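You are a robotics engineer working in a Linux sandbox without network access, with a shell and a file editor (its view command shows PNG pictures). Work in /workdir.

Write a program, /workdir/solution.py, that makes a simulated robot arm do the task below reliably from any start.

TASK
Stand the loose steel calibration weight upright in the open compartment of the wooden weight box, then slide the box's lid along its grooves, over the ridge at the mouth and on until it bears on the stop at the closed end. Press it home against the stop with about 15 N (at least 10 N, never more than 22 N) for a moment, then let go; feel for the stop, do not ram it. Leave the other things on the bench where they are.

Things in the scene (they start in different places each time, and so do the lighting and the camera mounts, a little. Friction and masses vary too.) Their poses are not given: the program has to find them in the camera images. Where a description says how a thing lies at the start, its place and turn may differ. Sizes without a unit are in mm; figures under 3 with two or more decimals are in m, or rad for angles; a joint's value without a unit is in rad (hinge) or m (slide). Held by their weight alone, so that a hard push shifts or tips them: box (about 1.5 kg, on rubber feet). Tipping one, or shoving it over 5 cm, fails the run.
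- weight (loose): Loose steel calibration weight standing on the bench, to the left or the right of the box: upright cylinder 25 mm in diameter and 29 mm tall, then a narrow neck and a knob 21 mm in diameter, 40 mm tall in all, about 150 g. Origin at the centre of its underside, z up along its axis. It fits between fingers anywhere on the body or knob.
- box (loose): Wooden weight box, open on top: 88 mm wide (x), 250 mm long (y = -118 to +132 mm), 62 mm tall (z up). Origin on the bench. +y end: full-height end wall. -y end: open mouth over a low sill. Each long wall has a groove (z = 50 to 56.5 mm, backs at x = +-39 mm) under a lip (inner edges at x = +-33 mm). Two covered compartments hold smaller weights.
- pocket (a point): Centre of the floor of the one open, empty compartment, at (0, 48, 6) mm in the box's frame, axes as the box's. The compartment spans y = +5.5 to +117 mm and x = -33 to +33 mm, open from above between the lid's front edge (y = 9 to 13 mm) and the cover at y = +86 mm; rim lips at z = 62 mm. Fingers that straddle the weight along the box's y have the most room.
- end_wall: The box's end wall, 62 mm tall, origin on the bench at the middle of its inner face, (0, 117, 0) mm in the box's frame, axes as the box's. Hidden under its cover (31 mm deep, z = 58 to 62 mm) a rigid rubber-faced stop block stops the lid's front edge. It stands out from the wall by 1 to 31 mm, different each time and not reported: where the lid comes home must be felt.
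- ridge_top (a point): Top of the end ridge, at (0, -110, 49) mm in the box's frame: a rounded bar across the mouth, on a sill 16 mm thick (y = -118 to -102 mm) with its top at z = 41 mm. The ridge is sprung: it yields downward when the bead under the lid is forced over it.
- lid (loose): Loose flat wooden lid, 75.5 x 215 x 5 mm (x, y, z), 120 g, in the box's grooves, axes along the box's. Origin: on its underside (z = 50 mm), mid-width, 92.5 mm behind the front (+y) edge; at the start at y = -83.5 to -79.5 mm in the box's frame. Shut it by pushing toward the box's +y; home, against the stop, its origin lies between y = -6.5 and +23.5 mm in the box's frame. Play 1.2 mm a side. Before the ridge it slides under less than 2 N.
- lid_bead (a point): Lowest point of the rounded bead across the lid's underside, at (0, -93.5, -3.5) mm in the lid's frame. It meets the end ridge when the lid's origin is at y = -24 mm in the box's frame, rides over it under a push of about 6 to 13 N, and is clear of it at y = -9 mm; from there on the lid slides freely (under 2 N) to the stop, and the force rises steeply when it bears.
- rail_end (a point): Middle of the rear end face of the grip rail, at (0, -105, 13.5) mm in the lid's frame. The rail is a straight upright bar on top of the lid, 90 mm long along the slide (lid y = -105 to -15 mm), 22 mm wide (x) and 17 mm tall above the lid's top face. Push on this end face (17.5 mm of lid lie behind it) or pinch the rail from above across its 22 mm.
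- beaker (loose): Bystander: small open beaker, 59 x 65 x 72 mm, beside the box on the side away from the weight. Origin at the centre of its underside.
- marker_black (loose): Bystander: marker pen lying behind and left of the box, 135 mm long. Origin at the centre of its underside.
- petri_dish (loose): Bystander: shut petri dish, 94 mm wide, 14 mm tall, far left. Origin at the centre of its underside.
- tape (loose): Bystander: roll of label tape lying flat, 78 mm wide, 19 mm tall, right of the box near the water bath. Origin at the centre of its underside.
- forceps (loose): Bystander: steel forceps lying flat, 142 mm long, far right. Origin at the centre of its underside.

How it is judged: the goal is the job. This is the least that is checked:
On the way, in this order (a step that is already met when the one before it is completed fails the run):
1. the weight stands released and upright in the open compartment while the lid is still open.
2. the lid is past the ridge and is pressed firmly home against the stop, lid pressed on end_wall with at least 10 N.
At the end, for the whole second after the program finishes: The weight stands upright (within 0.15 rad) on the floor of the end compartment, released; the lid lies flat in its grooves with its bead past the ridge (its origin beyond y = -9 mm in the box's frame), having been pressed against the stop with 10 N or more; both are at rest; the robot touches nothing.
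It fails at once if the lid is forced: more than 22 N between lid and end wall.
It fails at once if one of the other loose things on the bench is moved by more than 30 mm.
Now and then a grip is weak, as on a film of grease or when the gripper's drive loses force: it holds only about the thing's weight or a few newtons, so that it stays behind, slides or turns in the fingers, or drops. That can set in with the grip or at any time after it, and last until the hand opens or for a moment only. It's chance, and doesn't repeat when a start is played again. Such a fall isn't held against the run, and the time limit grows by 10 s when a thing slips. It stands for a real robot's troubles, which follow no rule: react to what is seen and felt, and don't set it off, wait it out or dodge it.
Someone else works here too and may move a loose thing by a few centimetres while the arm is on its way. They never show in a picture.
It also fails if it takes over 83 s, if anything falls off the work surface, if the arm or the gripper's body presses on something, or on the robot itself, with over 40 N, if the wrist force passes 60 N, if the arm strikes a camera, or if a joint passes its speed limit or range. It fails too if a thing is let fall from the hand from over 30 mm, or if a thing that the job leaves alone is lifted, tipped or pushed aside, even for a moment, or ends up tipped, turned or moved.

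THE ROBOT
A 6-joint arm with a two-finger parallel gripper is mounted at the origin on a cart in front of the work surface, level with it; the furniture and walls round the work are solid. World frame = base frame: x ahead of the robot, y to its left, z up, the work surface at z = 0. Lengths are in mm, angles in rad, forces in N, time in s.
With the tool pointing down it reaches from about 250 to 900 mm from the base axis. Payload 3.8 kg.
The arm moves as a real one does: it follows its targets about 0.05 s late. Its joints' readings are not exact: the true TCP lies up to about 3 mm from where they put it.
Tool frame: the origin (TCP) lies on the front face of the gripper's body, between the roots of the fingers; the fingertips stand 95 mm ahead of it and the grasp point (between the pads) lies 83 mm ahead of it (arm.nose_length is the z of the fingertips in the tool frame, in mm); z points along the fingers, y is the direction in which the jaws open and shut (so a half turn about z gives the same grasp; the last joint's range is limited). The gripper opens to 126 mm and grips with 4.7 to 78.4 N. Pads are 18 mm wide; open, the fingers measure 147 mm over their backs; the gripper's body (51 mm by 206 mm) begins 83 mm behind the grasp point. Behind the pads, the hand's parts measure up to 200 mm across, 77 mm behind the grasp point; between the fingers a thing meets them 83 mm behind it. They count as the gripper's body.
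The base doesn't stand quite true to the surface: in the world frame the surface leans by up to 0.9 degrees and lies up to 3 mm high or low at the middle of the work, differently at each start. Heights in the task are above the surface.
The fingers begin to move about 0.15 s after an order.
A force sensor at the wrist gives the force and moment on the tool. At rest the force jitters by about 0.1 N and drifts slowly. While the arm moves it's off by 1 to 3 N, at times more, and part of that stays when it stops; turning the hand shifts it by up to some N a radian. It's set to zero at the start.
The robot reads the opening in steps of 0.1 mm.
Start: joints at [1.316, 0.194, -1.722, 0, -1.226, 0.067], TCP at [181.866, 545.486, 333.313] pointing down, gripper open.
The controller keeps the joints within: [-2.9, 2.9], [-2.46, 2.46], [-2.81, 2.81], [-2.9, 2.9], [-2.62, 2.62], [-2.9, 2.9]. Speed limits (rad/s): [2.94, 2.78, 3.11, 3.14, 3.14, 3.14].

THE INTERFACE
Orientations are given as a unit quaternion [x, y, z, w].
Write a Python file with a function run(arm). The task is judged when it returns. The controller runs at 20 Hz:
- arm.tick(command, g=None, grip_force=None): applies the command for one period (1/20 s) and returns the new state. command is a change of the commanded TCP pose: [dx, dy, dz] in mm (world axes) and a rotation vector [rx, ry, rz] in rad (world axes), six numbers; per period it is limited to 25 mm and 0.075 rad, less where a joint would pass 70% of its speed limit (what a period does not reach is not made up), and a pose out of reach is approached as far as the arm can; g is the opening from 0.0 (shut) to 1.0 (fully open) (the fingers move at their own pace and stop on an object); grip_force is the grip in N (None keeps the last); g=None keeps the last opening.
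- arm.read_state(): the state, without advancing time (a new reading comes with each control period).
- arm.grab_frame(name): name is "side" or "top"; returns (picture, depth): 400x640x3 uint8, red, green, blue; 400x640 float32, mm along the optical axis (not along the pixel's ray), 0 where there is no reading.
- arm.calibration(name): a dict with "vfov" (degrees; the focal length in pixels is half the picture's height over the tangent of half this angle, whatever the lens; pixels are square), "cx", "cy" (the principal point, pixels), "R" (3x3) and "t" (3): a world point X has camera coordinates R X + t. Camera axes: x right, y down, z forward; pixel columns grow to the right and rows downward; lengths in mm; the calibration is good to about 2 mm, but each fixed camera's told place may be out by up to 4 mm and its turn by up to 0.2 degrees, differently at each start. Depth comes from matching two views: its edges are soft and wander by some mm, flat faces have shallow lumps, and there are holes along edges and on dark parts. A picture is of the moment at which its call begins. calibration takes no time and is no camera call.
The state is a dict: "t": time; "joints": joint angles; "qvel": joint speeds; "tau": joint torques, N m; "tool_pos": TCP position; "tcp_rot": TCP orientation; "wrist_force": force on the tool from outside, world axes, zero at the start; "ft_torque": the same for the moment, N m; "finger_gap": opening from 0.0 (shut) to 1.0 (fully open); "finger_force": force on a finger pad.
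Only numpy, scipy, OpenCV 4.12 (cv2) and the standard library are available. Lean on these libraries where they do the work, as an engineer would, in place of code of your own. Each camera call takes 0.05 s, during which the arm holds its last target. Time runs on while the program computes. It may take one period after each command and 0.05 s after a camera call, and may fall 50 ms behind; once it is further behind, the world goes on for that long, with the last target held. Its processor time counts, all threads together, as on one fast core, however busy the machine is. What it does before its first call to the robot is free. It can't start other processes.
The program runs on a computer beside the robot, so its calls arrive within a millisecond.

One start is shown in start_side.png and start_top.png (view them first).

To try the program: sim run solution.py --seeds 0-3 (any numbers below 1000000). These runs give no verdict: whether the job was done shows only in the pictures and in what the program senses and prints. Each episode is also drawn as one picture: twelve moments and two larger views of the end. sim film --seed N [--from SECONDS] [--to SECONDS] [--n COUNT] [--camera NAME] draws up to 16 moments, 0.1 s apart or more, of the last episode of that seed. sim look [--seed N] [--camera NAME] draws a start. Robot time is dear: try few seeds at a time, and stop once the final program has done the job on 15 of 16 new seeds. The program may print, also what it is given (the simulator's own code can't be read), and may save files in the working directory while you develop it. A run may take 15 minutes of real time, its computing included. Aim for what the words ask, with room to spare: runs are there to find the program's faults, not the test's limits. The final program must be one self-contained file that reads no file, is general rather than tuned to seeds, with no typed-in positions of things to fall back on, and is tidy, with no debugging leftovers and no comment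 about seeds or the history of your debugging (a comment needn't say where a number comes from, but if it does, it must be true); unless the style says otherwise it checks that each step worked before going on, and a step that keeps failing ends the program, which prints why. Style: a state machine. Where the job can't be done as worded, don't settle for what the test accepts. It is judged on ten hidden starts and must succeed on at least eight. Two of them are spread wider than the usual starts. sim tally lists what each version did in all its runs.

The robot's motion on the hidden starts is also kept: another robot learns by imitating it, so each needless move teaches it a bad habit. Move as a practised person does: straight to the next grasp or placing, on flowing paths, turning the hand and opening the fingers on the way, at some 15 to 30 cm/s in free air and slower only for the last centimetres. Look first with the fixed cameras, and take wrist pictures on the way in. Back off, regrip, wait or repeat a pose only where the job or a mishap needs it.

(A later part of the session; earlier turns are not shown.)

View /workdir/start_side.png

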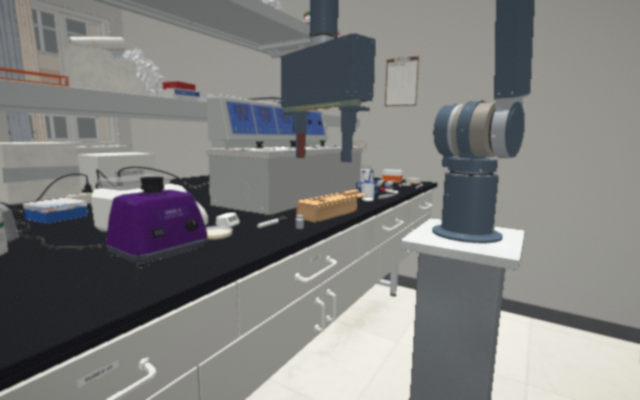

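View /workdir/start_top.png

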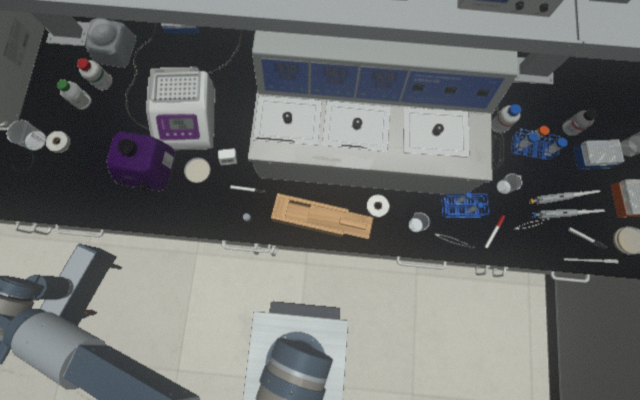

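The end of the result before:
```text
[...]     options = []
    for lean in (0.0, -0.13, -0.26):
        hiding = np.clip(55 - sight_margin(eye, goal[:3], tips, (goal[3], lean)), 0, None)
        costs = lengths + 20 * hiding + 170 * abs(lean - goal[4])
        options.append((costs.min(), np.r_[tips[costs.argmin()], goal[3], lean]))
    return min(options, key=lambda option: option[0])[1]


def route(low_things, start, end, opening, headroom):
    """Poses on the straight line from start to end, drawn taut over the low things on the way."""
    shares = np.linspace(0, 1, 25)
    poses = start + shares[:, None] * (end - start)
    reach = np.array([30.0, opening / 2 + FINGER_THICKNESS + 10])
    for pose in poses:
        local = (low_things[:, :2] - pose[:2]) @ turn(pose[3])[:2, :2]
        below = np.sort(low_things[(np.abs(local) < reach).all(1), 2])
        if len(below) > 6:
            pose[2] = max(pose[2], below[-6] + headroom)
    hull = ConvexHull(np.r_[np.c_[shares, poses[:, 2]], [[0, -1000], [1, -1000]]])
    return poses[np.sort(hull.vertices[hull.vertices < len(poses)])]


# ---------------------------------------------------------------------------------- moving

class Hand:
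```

```bash
cd /workdir && cat mkdev.py && wc -l solution.py && sim tally | tail -20 && sim run solution.py --seeds 100-103
```

```bash
cd /workdir && cat solution.py
```

```text
import sys
s=open('solution.py').read()
extra=open(sys.argv[1]).read() if len(sys.argv)>1 else ''
open('dev.py','w').write(s+'''
import pickle,sys,time
_run=run
class Rec:
    def __init__(s,a): s.a=a;s.nose_length=a.nose_length;s.log=[];s.fr=[];s.read_state=a.read_state;s.calibration=a.calibration
    def where(s):
        f=sys._getframe(2);n=''
        while f:
            if f.f_code.co_name=='run' and 'entries' in f.f_locals: return n
            n=f.f_code.co_name;f=f.f_back
    def tick(s,c,g=None,f=None):
        st=s.a.tick(c,g,f);s.log.append((s.where(),np.array(c),g,st));return st
    def grab_frame(s,n):
        st=s.a.read_state();r=s.a.grab_frame(n);s.fr.append((s.where(),st,r[0],r[1]));return r
def run(arm):
    r=Rec(arm)
    try:_run(r)
    finally:
        k='%d_%d'%(abs(arm.calibration('top')['t'][1]*100)%10000,time.time()%10000);print('log',k)
        pickle.dump(dict(log=r.log,fr=r.fr[:30],cal=arm.calibration('top')),open('/workdir/logs/d_%s.pkl'%k,'wb'))
'''+extra)
1107 solution.py
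version 1, cap.py: 7 runs, on seeds 0-5,17; peak wrist force 0 N, highest fall 0 mm, largest shift of a thing to be left alone 0 mm
version 2, ex1.py: 3 runs, on seeds 0-2; peak wrist force 43 N, highest fall 0 mm, largest shift of a thing to be left alone 1 mm
version 3, dev.py: 6 runs, on seeds 2-7; peak wrist force 17 N, highest fall 0 mm, largest shift of a thing to be left alone 0 mm
version 4, dev.py: 10 runs, on seeds 2-4,8-14; peak wrist force 29 N, highest fall 0 mm, largest shift of a thing to be left alone 0 mm
version 5, dev.py: 8 runs, on seeds 15-22; peak wrist force 3 N, highest fall 63 mm, largest shift of a thing to be left alone 0 mm
version 6, dev.py: 1 runs, on seeds 17; peak wrist force 16 N, highest fall 0 mm, largest shift of a thing to be left alone 0 mm
version 7, dev.py: 5 runs, on seeds 15-16,20-22; peak wrist force 21 N, highest fall 54 mm, largest shift of a thing to be left alone 0 mm
version 8, dev.py: 4 runs, on seeds 23-26; peak wrist force 22 N, highest fall 2 mm, largest shift of a thing to be left alone 0 mm
version 9, dev.py: 3 runs, on seeds 27-29; peak wrist force 17 N, highest fall 66 mm, largest shift of a thing to be left alone 4 mm
version 10, dev.py: 10 runs, on seeds 30-39; peak wrist force 26 N, highest fall 0 mm, largest shift of a thing to be left alone 0 mm
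The program as it stands hasn't run.
seed 100: ran (20.72 s, 0.12 s of it while the program computed)
  peaks (forces smoothed over 0.04 s; joint_speed as a share of its limit): {'wrist_N': 14.78, 'joint_speed': 0.3}
  printed:
      4.7 s  the weight has slipped from the fingers (opening 0.5 mm)
     10.9 s  weight set down, +1.3 mm from the expected height
     18.5 s  lid pressed home at y = 5.0 mm with 14.2 N
     19.4 s  done
seed 101: ran (16.1 s, 0.05 s of it while the program computed)
  peaks (forces smoothed over 0.04 s; joint_speed as a share of its limit): {'wrist_N': 14.28, 'joint_speed': 0.31}
  printed:
      7.1 s  weight set down, +0.1 mm from the expected height
     13.8 s  lid pressed home at y = -2.0 mm with 12.8 N
     14.8 s  done
seed 102: ran (19.73 s, 0.08 s of it while the program computed)
  peaks (forces smoothed over 0.04 s; joint_speed as a share of its limit): {'wrist_N': 13.97, 'joint_speed': 0.31}; upsets: ['weight was moved 26 mm at 3.4 s']
  printed:
      3.8 s  the weight is 23 mm from where it was
     11.0 s  weight set down, -0.7 mm from the expected height
     17.5 s  lid pressed home at y = -5.5 mm with 13.6 N
     18.4 s  done
seed 103: ran (17.4 s, 0.05 s of it while the program computed)
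  peaks (forces smoothed over 0.04 s; joint_speed as a share of its limit): {'wrist_N': 14.34, 'joint_speed': 0.32}; upsets: ['weight was moved 18 mm at 1.0 s']
  printed:
      1.9 s  the weight is 18 mm from where it was
      7.2 s  weight set down, +1.2 mm from the expected height
     15.1 s  lid pressed home at y = 5.9 mm with 14.1 N
     16.1 s  done
seed 100 drawn, picture: /workdir/pics/film_61_100.png
seed 101 drawn, picture: /workdir/pics/film_61_101.png
seed 102 drawn, picture: /workdir/pics/film_61_102.png
seed 103 drawn, picture: /workdir/pics/film_61_103.png
4 run
```

```text
"""Stand the calibration weight in the weight box, slide the lid shut and press it home.

Things are found in the top camera. The white top face of the hand, seen in the same pictures,
gives the shift between the camera's world and the robot's. Contacts are made by feel.
Lengths are in mm, angles in rad, forces in N.
"""
from collections import deque, namedtuple
from itertools import product

import cv2
import numpy as np
from scipy import ndimage
from scipy.optimize import least_squares
from scipy.spatial import ConvexHull, KDTree
from scipy.spatial.transform import Rotation

PERIOD = 0.05
UP = np.array([0.0, 0.0, 1.0])

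# The hand.
MAX_OPENING = 126.0
FINGER_THICKNESS = 10.5
HAND_TOP = np.array([24.5, 98.5, 103.0])  # white face: half width, half length, height over the TCP

# The weight.
BODY_RADIUS, BODY_HEIGHT = 12.5, 29.0
KNOB_RADIUS, WEIGHT_HEIGHT = 10.5, 40.0

# The box, in its own frame. A place of the lid is the y of the lid's origin.
BOX_HALF_WIDTH, BOX_MOUTH, BOX_END, BOX_TOP = 44.0, -118.0, 132.0, 62.0
POCKET_HALF_WIDTH, POCKET_Y, POCKET_END, POCKET_FLOOR = 33.0, 48.0, 86.0, 6.0
LID_HALF_WIDTH, LID_REAR, LID_FRONT, LID_TOP = 37.75, -122.5, 92.5, 55.0
RAIL_HALF_WIDTH, RAIL_REAR, RAIL_FRONT, RAIL_TOP = 11.0, -105.0, -15.0, 72.0
LID_OPEN, LID_AT_RIDGE = -81.5, -24.0
LID_NEAREST, LID_FARTHEST = -6.5, 23.5  # the range in which the stop lies
RIDGE_LENGTH = 12.0  # travel from where the ridge is first felt to where it no longer resists

# How the job is done.
TRAVEL_SPEED, NEAR_SPEED, LOOK_SPEED, FEEL_SPEED = 270.0, 140.0, 70.0, 8.0
GRASP_OPENING = 60.0
GRASP_HEIGHT = 9.0          # fingertips over the weight's underside
HIGH_GRASP_HEIGHT = 17.0    # leaves enough of the weight below the fingers to push the rail with
GRIP_FORCE = 12.0           # low enough that the weight slides in the pads if it is set down hard
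PUSH_HEIGHT = 63.0          # fingertips midway between the top of the lid and the top of the rail
PUSH_Y = RAIL_REAR - 9.0    # middle of the shut fingers on the rail's end, in the lid's frame
PRESS_FORCE = 15.0
RIGHTING_LEAN = np.pi / 4   # a fallen weight is taken at this lean and stood up at the opposite one
MAX_ENTRIES = 8             # of any one state

Box = namedtuple("Box", "origin yaw lid")
Weight = namedtuple("Weight", "place heading")  # z of place: its support; heading: None if upright
Option = namedtuple("Option", "effort pose opening")
Grasp = namedtuple("Grasp", "pose opening width hang sequel")  # hang: fingertips over the underside


class Failure(Exception):
    """A step cannot be done; the message says why."""


def turn(yaw):
    c, s = np.cos(yaw), np.sin(yaw)
    return np.array([[c, -s, 0.0], [s, c, 0.0], [0.0, 0.0, 1.0]])


def hand_rotation(yaw, lean):
    """Fingers down, jaws along y, then leant about the jaws' axis and turned about the vertical."""
    return Rotation.from_euler("xyz", [np.pi, lean, yaw])


def wrap(angle, period=2 * np.pi):
    return (angle + period / 2) % period - period / 2


def azimuth(point):
    return np.arctan2(point[1], point[0])


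def raised(pose, height):
    return pose + [0, 0, height, 0, 0]


def ramp(values, low, high):
    return np.clip((values - low) / (high - low), 0.0, 1.0)


# ---------------------------------------------------------------------------------- seeing

class View:
    """One picture of the top camera, with a world point for each pixel."""

    def __init__(self, picture, depth, calibration, bench=None):
        self.rotation, self.offset = np.array(calibration["R"]), np.array(calibration["t"])
        self.eye = -self.rotation.T @ self.offset
        self.focal = depth.shape[0] / 2 / np.tan(np.radians(calibration["vfov"]) / 2)
        self.centre = np.array([calibration["cx"], calibration["cy"]])
        self.depth = depth
        self.red, self.green, self.blue = cv2.split(picture.astype(np.float32))
        self.wood = self.red - self.blue
        rows, columns = np.indices(depth.shape, dtype=np.float32)
        local = cv2.merge([(columns - float(self.centre[0])) / float(self.focal) * depth,
                           (rows - float(self.centre[1])) / float(self.focal) * depth, depth])
        self.points = cv2.transform(local, np.c_[self.rotation.T, self.eye])
        self.valid = depth > 0
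        self.bench = self.fit_bench() if bench is None else bench
        self.height = cv2.transform(self.points, np.array([[-self.bench[0], -self.bench[1], 1.0,
                                                            -self.bench[2]]]))
        self.height[~self.valid] = np.nan
        self.hidden = cv2.dilate((self.height > 125).astype(np.float32), np.ones((7, 7)))

    def fit_bench(self):
        """The bench as z = a x + b y + c."""
        x, y, z = cv2.split(self.points)
        level = self.valid & (np.abs(z) < 22) & (x > 300) & (np.hypot(x, y) < 950)
        level &= cv2.erode((self.valid <= level).astype(np.uint8), np.ones((5, 5))) > 0
        terms, z = np.c_[x[level], y[level], np.ones(level.sum())], z[level]
        keep = np.ones(len(z), bool)
        for _ in range(5):
            plane = np.linalg.lstsq(terms[keep], z[keep], rcond=None)[0]
            error = z - terms @ plane
            keep = np.abs(error) < 2.2 * error[keep].std()
        return plane

    def on_bench(self, points):
        """World points for points whose z is a height over the bench."""
        points = np.array(points, float)
        points[..., 2] += points[..., :2] @ self.bench[:2] + self.bench[2]
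        return points

    def grey_things(self):
        """0 to 1 for each pixel: how clearly it is colourless and brighter than the bench round it."""
        brightest = cv2.max(cv2.max(self.red, self.green), self.blue)
        dimmest = cv2.min(cv2.min(self.red, self.green), self.blue)
        backdrop = cv2.morphologyEx(cv2.blur(brightest, (3, 3)), cv2.MORPH_OPEN, np.ones((41, 41)))
        colour = (brightest - dimmest) / (brightest + 25)
        grey = ramp(brightest - backdrop, 15, 55) * ramp(colour, 0.3, 0.14)
        return (grey * ~(self.height > 125)).astype(np.float32)

    def point_at(self, row, column, height):
        """The point of a pixel's ray that lies at a given height over the bench."""
        ray = np.r_[([column, row] - self.centre) / self.focal, 1.0] @ self.rotation
        normal = np.r_[-self.bench[:2], 1.0]
        return self.eye + ray * (height + self.bench[2] - normal @ self.eye) / (normal @ ray)

    def sample(self, image, points):
        """The image's values where a two-dimensional array of world points appears."""
        local = points @ self.rotation.T + self.offset
        pixels = local[..., :2] / local[..., 2:] * self.focal + self.centre
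        return cv2.remap(image, pixels.astype(np.float32), None, cv2.INTER_LINEAR)

    def level_grid(self, centre, half_size, step, height):
        """World points of a level grid (rows along x, columns along y) about a place."""
        x, y = (c + step * np.arange(-round(h / step), round(h / step) + 1)
                for c, h in zip(centre, half_size))
        x, y = np.meshgrid(x, y, indexing="ij")
        return self.on_bench(np.stack([x, y, np.full_like(x, height)], -1))

    def edge_offsets(self, image, points, normals, span):
        """How far along each normal the image falls most steeply, and that slope per mm."""
        along = np.arange(-span, span + 0.25, 0.5)
        profiles = self.sample(image, points[:, None] + along[:, None] * normals[:, None])
        fall = -2 * ndimage.gaussian_filter1d(profiles, 2, axis=1, order=1, mode="nearest")
        slope, peak = fall.max(1), along[fall.argmax(1)]
        share = np.clip(fall - 0.4 * slope[:, None], 0, None) * (np.abs(along - peak[:, None]) < 4)
        return share @ along / (share.sum(1) + 1e-9), slope


def edge(start, end, normal, step):
    """Rows of (point, outward normal) along a straight edge."""
    count = int(np.linalg.norm(np.subtract(end, start)) / step) + 1
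    return np.c_[np.linspace(start, end, count), np.tile(normal, (count, 1))]


def hand_face(state):
    """Centre and axes of the hand's white top face, by the robot's readings."""
    axes = Rotation.from_quat(state["tcp_rot"]).as_matrix()
    return state["tool_pos"] - HAND_TOP[2] * axes[:, 2], axes


def find_height_shift(view, state):
    """How much higher the hand is seen than the robot puts it; None if too little of it shows."""
    centre, axes = hand_face(state)
    x, y = np.meshgrid(np.arange(-13, 14, 2.0), np.r_[-88:-40:2.0, 42:90:2.0])
    face = centre + np.stack([x, y, 0 * x], -1) @ axes.T
    nearer = face @ view.rotation[2] + view.offset[2] - view.sample(view.depth, face)
    shown = (np.abs(nearer) < 16) & (view.sample(view.red, face) > 95)
    ray = view.eye - centre
    return np.median(nearer[shown]) * ray[2] / -(ray @ view.rotation[2]) if shown.sum() >= 120 else None


def find_hand_shift(view, state, shift):
    """Correct `shift`, along and across the hand, by those edges of its white face that show."""
    centre, axes = hand_face(state)
    width, length, _ = HAND_TOP
    x, y = np.meshgrid(np.arange(-14, 15, 4.0), np.r_[-88:-70:3.0, 73:90:3.0])
    face = centre + shift + np.stack([x, y, 0 * x], -1) @ axes.T
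    white = np.percentile(view.sample(view.red, face), 80)
    long_sides = [np.vstack([edge((s * width, e * 56, 0), (s * width, e * 92, 0), (s, 0, 0), 3)
                             for e in (-1, 1)]) for s in (-1, 1)]
    ends = [edge((-16, e * length, 0), (16, e * length, 0), (0, e, 0), 3) for e in (-1, 1)]
    for axis, rims in enumerate((long_sides, ends)):
        estimates = []
        for rim in rims:
            points, normals = centre + shift + rim[:, :3] @ axes.T, rim[:, 3:] @ axes.T
            offsets, slopes = view.edge_offsets(view.red, points, normals, 12)
            inside = view.sample(view.red, (points + (offsets - 6)[:, None] * normals)[None])[0]
            offsets = offsets[(slopes > 0.055 * white) & (np.abs(inside / white - 1) < 0.1)]
            agreeing = np.abs(offsets[:, None] - offsets) < 1.0
            if agreeing.sum(1).max(initial=0) >= 7:
                estimates.append(offsets[agreeing[agreeing.sum(1).argmax()]].mean() * rim[0, 3 + axis])
        if white > 95 and estimates and np.ptp(estimates) < 4:
            shift = shift + np.mean(estimates) * axes[:, axis]
    return shift


def guess_box(view):
    """A rough pose from the largest wood-coloured patch; the sunken pocket marks the closed end."""
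    wood = (view.wood > 0.25 * view.red) & (view.wood > 25) & (view.green > 0.6 * view.red)
    wood &= ~(np.abs(view.height - 45) > 70)
    labels, count = ndimage.label(wood)
    if count == 0:
        return None
    patch = labels == 1 + np.bincount(labels.ravel())[1:].argmax()
    top = view.points[patch & (view.height > 40)][:, :2]
    pocket = view.points[ndimage.binary_erosion(patch, iterations=3) & (view.height < 30)][:, :2]
    if len(top) < 500 or len(pocket) < 30:
        return None
    middle = top.mean(0)
    axis = np.linalg.svd(top - middle, full_matrices=False)[2][0]
    axis *= np.sign((pocket.mean(0) - middle) @ axis)
    origin = middle + axis * (np.percentile((top - middle) @ axis, 99.5) - BOX_END)
    return Box(np.r_[origin, 0.0], np.arctan2(-axis[0], axis[1]), LID_OPEN)


def search_box(view, box):
    """The pose within some centimetres of `box` whose outline best covers the wood in sight."""
    step = 3.0
    grid = view.level_grid(box.origin[:2], (280, 280), step, LID_TOP)
    evidence = (2 * ramp(view.sample(view.wood, grid), 20, 50) - 1) * (1 - view.sample(view.hidden, grid))
    reach = np.arange(-72, 73) * step
    x, y = np.meshgrid(reach, reach, indexing="ij")
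    best = (-np.inf, box)
    for yaw in box.yaw + np.arange(-0.36, 0.37, 0.04):
        across, along = x * np.cos(yaw) + y * np.sin(yaw), y * np.cos(yaw) - x * np.sin(yaw)
        half_width = np.where(along > BOX_MOUTH, BOX_HALF_WIDTH, LID_HALF_WIDTH)
        outline = (np.abs(across) < half_width) & (along < BOX_END) & (along > box.lid + LID_REAR)
        scores = cv2.matchTemplate(evidence.astype(np.float32), outline.astype(np.float32), cv2.TM_CCORR)
        _, score, _, (column, row) = cv2.minMaxLoc(scores)
        if score > best[0]:
            best = (score, Box(np.r_[grid[row + 72, column + 72, :2], 0.0], yaw, box.lid))
    return best[1]


def fit_box(view, box):
    """Refine a pose on the edges of box and lid; None unless those in sight match and fix it."""
    lid_before = box.lid
    for span in (11, 6):
        rear = box.lid + LID_REAR
        rim = [edge((-36, BOX_END, BOX_TOP), (36, BOX_END, BOX_TOP), (0, 1, 0), 4),
               edge((-30, rear, LID_TOP), (30, rear, LID_TOP), (0, -1, 0), 4)]
        for side in (-1, 1):
            x = side * BOX_HALF_WIDTH
            rim.append(edge((x, BOX_MOUTH + 8, BOX_TOP), (x, BOX_END - 8, BOX_TOP), (side, 0, 0), 6))
            x = side * LID_HALF_WIDTH
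            rim.append(edge((x, rear + 7, LID_TOP), (x, BOX_MOUTH - 12, LID_TOP), (side, 0, 0), 6))
        rim = np.vstack(rim)
        axes = turn(box.yaw)
        points, normals = view.on_bench(box.origin + rim[:, :3] @ axes.T), rim[:, 3:] @ axes.T
        offsets, slopes = view.edge_offsets(view.wood, points, normals, span)
        offsets -= 0.8  # blur makes the wood look wider than it is
        # Where a wall faces the camera, its top edge cannot be told from its foot.
        sight = view.eye - points
        walled = (rim[:, 2] == BOX_TOP) & ((sight * normals).sum(1) > 0.05 * sight[:, 2])
        shown = (view.sample(view.hidden, points[None])[0] == 0) & ~walled
        good = shown & (slopes > 3)
        terms = np.c_[normals[:, :2], rim[:, 0] * rim[:, 4] - rim[:, 1] * rim[:, 3], np.minimum(rim[:, 4], 0)]
        change = least_squares(
            lambda c: np.r_[terms[good] @ c - offsets[good], 0.5 * (box.lid + c[3] - lid_before)],
            np.zeros(4), jac=lambda c: np.vstack([terms[good], [0, 0, 0, 0.5]]),
            loss="soft_l1", x_scale=[1, 1, 0.01, 1]).x
        box = Box(box.origin + [change[0], change[1], 0], box.yaw + change[2], box.lid + change[3])
    good &= np.abs(terms @ change - offsets) < 2.5
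    sides, ends = good & (rim[:, 3] != 0), good & (rim[:, 4] != 0)
    if good.sum() < 0.75 * shown.sum() or ends.sum() < 5 or sides.sum() < 15 or np.ptp(rim[sides, 1]) < 60:
        return None
    return box


def find_box(view, before):
    """The box's pose, starting from where it was last seen; None if it cannot be made out."""
    if before is None:
        guess = guess_box(view)
        return guess and fit_box(view, guess)
    return fit_box(view, before) or fit_box(view, search_box(view, before))


def boxes_differ(one, other):
    """Whether two poses differ by more than a partly hidden view can account for."""
    return (np.linalg.norm(one.origin - other.origin) > 3 or abs(one.yaw - other.yaw) > 0.02
            or abs(one.lid - other.lid) > 3)


def weight_template(slant, heading, size):
    """The weight's silhouette at 1 mm a pixel, centred on the middle of its axis."""
< truncated lines 304-789 >
...and.settle(3)

    def engage_rail(self):
        """Lower the fingers behind the rail. False if they come down on something."""
        legs = [(self.pushing_pose(self.box.lid - gap), 45) for gap in (8, 2)]
        if self.hand.lower(legs, 5.0):
            self.report("the fingers came down on something behind the rail")
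            self.hand.nudge(3 * UP)
            return False
        self.free_force = self.hand.force
        return True

    def leave_rail(self):
        back = self.pushing_pose(self.lid_place() - 7)
        self.hand.go(back, 35)
        self.hand.go(raised(back, 45), NEAR_SPEED)

    def back_off(self, trouble):
        """Give up this push on the lid, to try again from behind where the fingers got to."""
        self.report(trouble)
        self.hand.halt()
        self.failed_pushes += 1
        if self.push_force() > 2:
            self.update_box(self.box._replace(lid=self.lid_place()))
        self.leave_rail()
        if self.failed_pushes > 2:
            raise Failure(trouble)
        self.draw_back(0.0)
        self.look()
        self.hover_at_rail()
        return self.slide_lid

    def lid_place(self):
        """The lid's place while the fingers bear on the rail."""
        return to_box(self.box, self.hand.tip)[1] - PUSH_Y

    def push_force(self):
        return (self.free_force - self.hand.force) @ turn(self.box.yaw)[:, 1]

    # ---- states

    def survey(self):
        """Find the box and the weight with the arm out of the way, and decide what is next."""
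        for _ in range(3):
            box_seen = self.look()
            self.weight = find_weight(self.view, self.box, may_lie=self.disturbed) if box_seen else None
            if self.weight is not None:
                break
        if not box_seen:
            raise Failure("the box cannot be made out")
        self.surroundings = Surroundings(self.view, self.box, self.weight, self.hand.tip)
        if self.stands_in_pocket(self.weight):
            return self.go_to_rail
        if self.weight is not None and self.plan_grasp():
            return self.approach if self.weight.heading is None else self.take
        if self.lid_is_open() and (self.weight is None or to_box(self.box, self.weight.place)[1] < BOX_MOUTH):
            return self.uncover
        raise Failure("the weight is nowhere to be seen" if self.weight is None
                      else "the fingers have no room round the weight")

    def stand_clear(self):
        """Draw the empty hand back, out of the camera's sight of the bench."""
        self.disturbed = self.just_seen = True
        self.draw_back(GRASP_OPENING)
        return self.survey

    def uncover(self):
        """Slide the lid forward, short of the ridge, off a weight that stands under its overhang."""
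        self.report("the weight is under the lid's overhang or too near it")
        self.hover_at_rail()
        if self.engage_rail():
            self.hand.go(self.pushing_pose(LID_AT_RIDGE - 4), 60, lambda: self.push_force() > 4)
            self.hand.settle(6, lambda: self.push_force() > 4)
            self.update_box(self.box._replace(lid=self.lid_place()))
            self.leave_rail()
        return self.stand_clear

    def approach(self):
        """Reach for the weight, and look once more from the last place where it shows."""
        hand = self.hand
        hand.opening = self.grasp.opening
        lookout = last_look_pose(self.view.eye, hand.lead, self.grasp.pose)
        hand.go(route(self.surroundings.low, hand.lead, lookout, hand.opening, 25), TRAVEL_SPEED)
        onward = (self.grasp.pose - hand.lead) * [1, 1, 0, 1, 1]
        hand.go(hand.lead + onward * 20 / np.linalg.norm(onward[:2]), LOOK_SPEED)
        box_before = self.box
        self.look()
        weight = find_weight(self.view, self.box, self.weight.place, 90, may_lie=self.disturbed)
        if weight is None:
            around = self.view.level_grid(self.weight.place[:2], (20, 20), 10.0, WEIGHT_HEIGHT / 2)
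            if self.just_seen and self.view.sample(self.view.hidden, around).any():
                return self.take
            self.report("the weight is no longer to be seen")
            return self.stand_clear
        moved = np.linalg.norm(weight.place - self.weight.place)
        if moved > 3:
            self.report(f"the weight is {moved:.0f} mm from where it was")
        if moved > 3 or self.disturbed or self.box is not box_before:
            self.weight = weight
            if not self.plan_grasp():
                return self.stand_clear
        return self.take

    def take(self):
        """Come down round the weight and shut the fingers on it."""
        hand, pose = self.hand, self.grasp.pose
        hand.opening, hand.grip = self.grasp.opening, GRIP_FORCE
        hand.go(route(self.surroundings.low, hand.lead, raised(pose, 50), hand.opening, 18), NEAR_SPEED)
        # Round a fallen weight there is little room, and the fingers go nearly to its support.
        fast, slow = (100, 50) if self.weight.heading is None else (30, 12)
        if hand.lower([(raised(pose, 12), fast), (pose, slow)], 6.0):
            self.report("the fingers came down on something")
            hand.nudge(3 * UP)
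            return self.stand_clear
        hand.opening = 0.0
        hand.settle(5)
        self.look()
        hand.settle(14, lambda: hand.state["finger_force"] > 0.8 * GRIP_FORCE or hand.gap < 15)
        hand.settle(1)
        if self.grip_changed():
            self.report(f"the fingers shut to {hand.gap:.1f} mm, not to the weight's width")
            hand.opening = self.grasp.opening
            hand.settle()
            return self.stand_clear
        return self.grasp.sequel

    def carry(self):
        """Take the weight over the pocket, and make sure from there where the box is."""
        if not self.lid_is_open():
            return self.reopen
        hand, rim = self.hand, BOX_TOP - POCKET_FLOOR
        over = raised(self.placing_pose(), rim + 24)
        if not self.bring(over) or hand.go(raised(over, -12), 40, self.grip_changed):
            return self.slipped
        box_before = self.box
        if not self.look():
            self.report("the box does not show from over the pocket")
            return self.find_box_again
        if self.box is not box_before:
            hand.go(raised(self.placing_pose(), rim + 18), NEAR_SPEED)
            hand.settle(3)
        return self.place

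    def find_box_again(self):
        """Look at the box from further back, with the weight still in the hand."""
        self.draw_back(0.0, self.grasp.pose[4])
        if not any(self.look() for _ in range(3)):
            raise Failure("the box cannot be made out")
        self.surroundings = Surroundings(self.view, self.box, None, self.hand.tip)
        if not self.lid_is_open():
            return self.reopen
        return self.place if self.bring(raised(self.placing_pose(), BOX_TOP + 18)) else self.slipped

    def reopen(self):
        """Push the lid open again by the front of its rail, with the weight in the hand."""
        hand, lean = self.hand, self.grasp.pose[4]
        tips = [self.in_box(0, lid + RAIL_FRONT + BODY_RADIUS, LID_TOP + 5 + self.grasp.hang)
                for lid in (self.box.lid + 9, LID_OPEN)]
        end = roomy_pose(self.surroundings.tall, tips[1], self.box.yaw, lean, 0.4)
        start = np.r_[tips[0], end[3:]]
        if not self.bring(raised(start, 32)):
            return self.slipped
        if hand.lower([(raised(start, 12), 50), (start, 25)], 3.0, self.grip_changed):
            hand.nudge(4 * UP)
            end[2] = hand.lead[2]
        if hand.go(end, 50, self.grip_changed) or hand.settle(6, self.grip_changed):
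            return self.slipped
        hand.go(raised(np.r_[self.in_box(0, LID_OPEN + 10, 0)[:2], end[2:]], 12), LOOK_SPEED)
        self.update_box(self.box._replace(lid=LID_OPEN))
        return self.carry

    def slipped(self):
        """The opening has changed: the weight now hangs by its knob, or is gone."""
        hand = self.hand
        hand.settle()
        if self.grasp.sequel == self.carry and abs(hand.gap - 2 * KNOB_RADIUS) < 2.5:
            self.report("the weight has slid down to its knob")
            self.grasp = self.grasp._replace(width=hand.gap, hang=WEIGHT_HEIGHT - 6)
            hand.go(raised(hand.lead, 25), 100, self.grip_changed)
            return self.carry
        if not self.grip_changed():
            return self.grasp.sequel
        self.report(f"the weight has slipped from the fingers (opening {hand.gap:.1f} mm)")
        if self.weight.heading is None and np.linalg.norm(hand.tip[:2] - self.weight.place[:2]) < 50:
            self.disturbed, self.just_seen = True, False
            return self.approach  # it has stayed behind, so a short step back will show it
        return self.stand_clear

    def stand_up(self):
        """Swing the hand over to the opposite lean, which brings the weight upright, and set it down."""
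        yaw, lean = self.grasp.pose[3:]
        for spot, skew in product(self.surroundings.spots_near(self.grasp.pose), (0.0, -0.33, 0.33)):
            change = wrap(azimuth(spot) + np.pi / 2 + skew - yaw, np.pi)
            pose = np.r_[spot + self.grasp.hang * UP, yaw + change, -lean]
            if abs(pose[3] - azimuth(spot)) < 1.7 and can_lean(self.surroundings.points, pose, 10):
                return self.put_on_bench(pose)
        raise Failure("there is no room on the bench to stand the weight up")

    def lay_out(self):
        """Lay a fallen weight where, and the way round that, the leaning hand can take it."""
        points, yaw = self.surroundings.points, self.grasp.pose[3]
        spots = self.surroundings.spots_near(self.grasp.pose)
        for room, spot, skew in product((28, 16), spots, (0.0, -0.2, 0.2)):
            change = wrap(azimuth(spot) + np.pi / 2 + skew - self.weight.heading, np.pi)
            pose = np.r_[spot + self.grasp.hang * UP, yaw + change, 0.0]
            if (abs(pose[3] - azimuth(spot)) < 2.5 and clearance(points, pose, GRASP_OPENING) > 14
                    and can_lean(points, righting_pose(spot, self.weight.heading + change), room)):
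                return self.put_on_bench(pose)
        raise Failure("there is no room on the bench to lay the weight out")

    def place(self):
        """Lower the weight until the pocket's floor takes it, and let go."""
        hand, pose = self.hand, self.placing_pose()
        height = self.set_down(pose)
        if self.grip_changed():
            return self.slipped
        if height > 30:
            self.report("the weight met the rim")
            hand.nudge(2 * UP)
            return self.find_box_again
        self.report(f"weight set down, {height:+.1f} mm from the expected height")
        self.let_go()
        hand.go(raised(pose, RAIL_TOP + 20 - self.grasp.hang), NEAR_SPEED)
        return self.go_to_rail

    def go_to_rail(self):
        """Go to the lid's rear, and check from there that the weight stands in the pocket."""
        self.hover_at_rail()
        weight = find_weight(self.view, self.box, self.in_box(0, POCKET_Y, 0), 55, may_lie=True)
        if not self.stands_in_pocket(weight) and not self.stands_in_pocket(self.weight):
            self.report("the weight does not show upright in the pocket")
            return self.stand_clear
        return self.slide_lid

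    def slide_lid(self):
        """Push the rail's end until the bead has gone over the ridge."""
        hand = self.hand
        if not self.engage_rail():
            return self.stand_clear
        readings = []

        def resisted():
            readings.append(hand.force)
            return self.push_force() > 4

        met = (hand.go(self.pushing_pose(max(LID_AT_RIDGE - 6, self.box.lid)), 70, resisted)
               or hand.go(self.pushing_pose(LID_AT_RIDGE + 14), 20, resisted))
        if not met or self.lid_place() < LID_AT_RIDGE - 8:
            return self.back_off("the ridge was not felt where it should be")
        self.free_force = np.median(readings[-12:][:10], axis=0)
        self.ridge_end = min(self.lid_place() + RIDGE_LENGTH, LID_NEAREST - 1)
        if hand.go(self.pushing_pose(self.ridge_end - 4), 20, lambda: self.push_force() > 19):
            return self.back_off("the lid jams on the ridge")
        return self.feel_for_stop

    def feel_for_stop(self):
        """Creep on until the force rises."""
        hand = self.hand

        def bears():
            return self.push_force() > (1.5 if self.lid_place() > self.ridge_end else 16.0)

        met = hand.go(self.pushing_pose(LID_FARTHEST + 12), FEEL_SPEED, bears)
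        hand.halt()
        if met and self.lid_place() > self.ridge_end:
            return self.press
        return self.back_off("the lid jams on the ridge" if met else "the stop was not felt")

    def press(self):
        """Run on into the stop in shrinking steps.

        The joints stick once they stop and then break free with a jump in force, so the force is
        reached in one go, and one that is near enough is left as it is.
        """
        hand = self.hand
        forward = turn(self.box.yaw)[:, 1]
        start, before, step = self.lid_place(), 0.0, FEEL_SPEED * PERIOD
        for count in range(80):
            force = self.push_force()
            rise, before = max(force - before, 0.0), force
            if force < 1.0 and count > 2:
                return self.feel_for_stop
            if force > PRESS_FORCE - 1.5 or (force > PRESS_FORCE - 2.7 and step < 0.1):
                return self.hold
            if self.lid_place() > start + 8:
                raise Failure(f"the box gives way at {force:.1f} N")
            coming = force + 0.35 * rise  # the arm has not yet caught up with its target
            stuck = force > 8 and rise < 1.0
            step = 0.07 if stuck else np.clip((PRESS_FORCE - coming) / 12, 0.0, FEEL_SPEED * PERIOD)
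            hand.nudge(step * forward)
        raise Failure(f"the force on the stop would not build up (last {force:.1f} N)")

    def hold(self):
        """Keep the force on for a moment, and check that it stays."""
        hand = self.hand
        hand.settle(1)
        hand.nudge(-0.2 * turn(self.box.yaw)[:, 1])  # too little to move the joints; forestalls a jump
        forces = []
        for _ in range(8):
            hand.settle(1)
            forces.append(self.push_force())
        if min(forces) < PRESS_FORCE - 3.5:
            return self.press
        self.report(f"lid pressed home at y = {self.lid_place():.1f} mm with {np.mean(forces):.1f} N")
        return self.withdraw

    def withdraw(self):
        """Let go of the lid and lift the hand clear."""
        self.leave_rail()
        self.hand.settle()
        self.report("done")
        return None


def run(arm):
    try:
        Job(arm).run()
    except Failure as failure:
        print(f"Stopped: {failure}")
```

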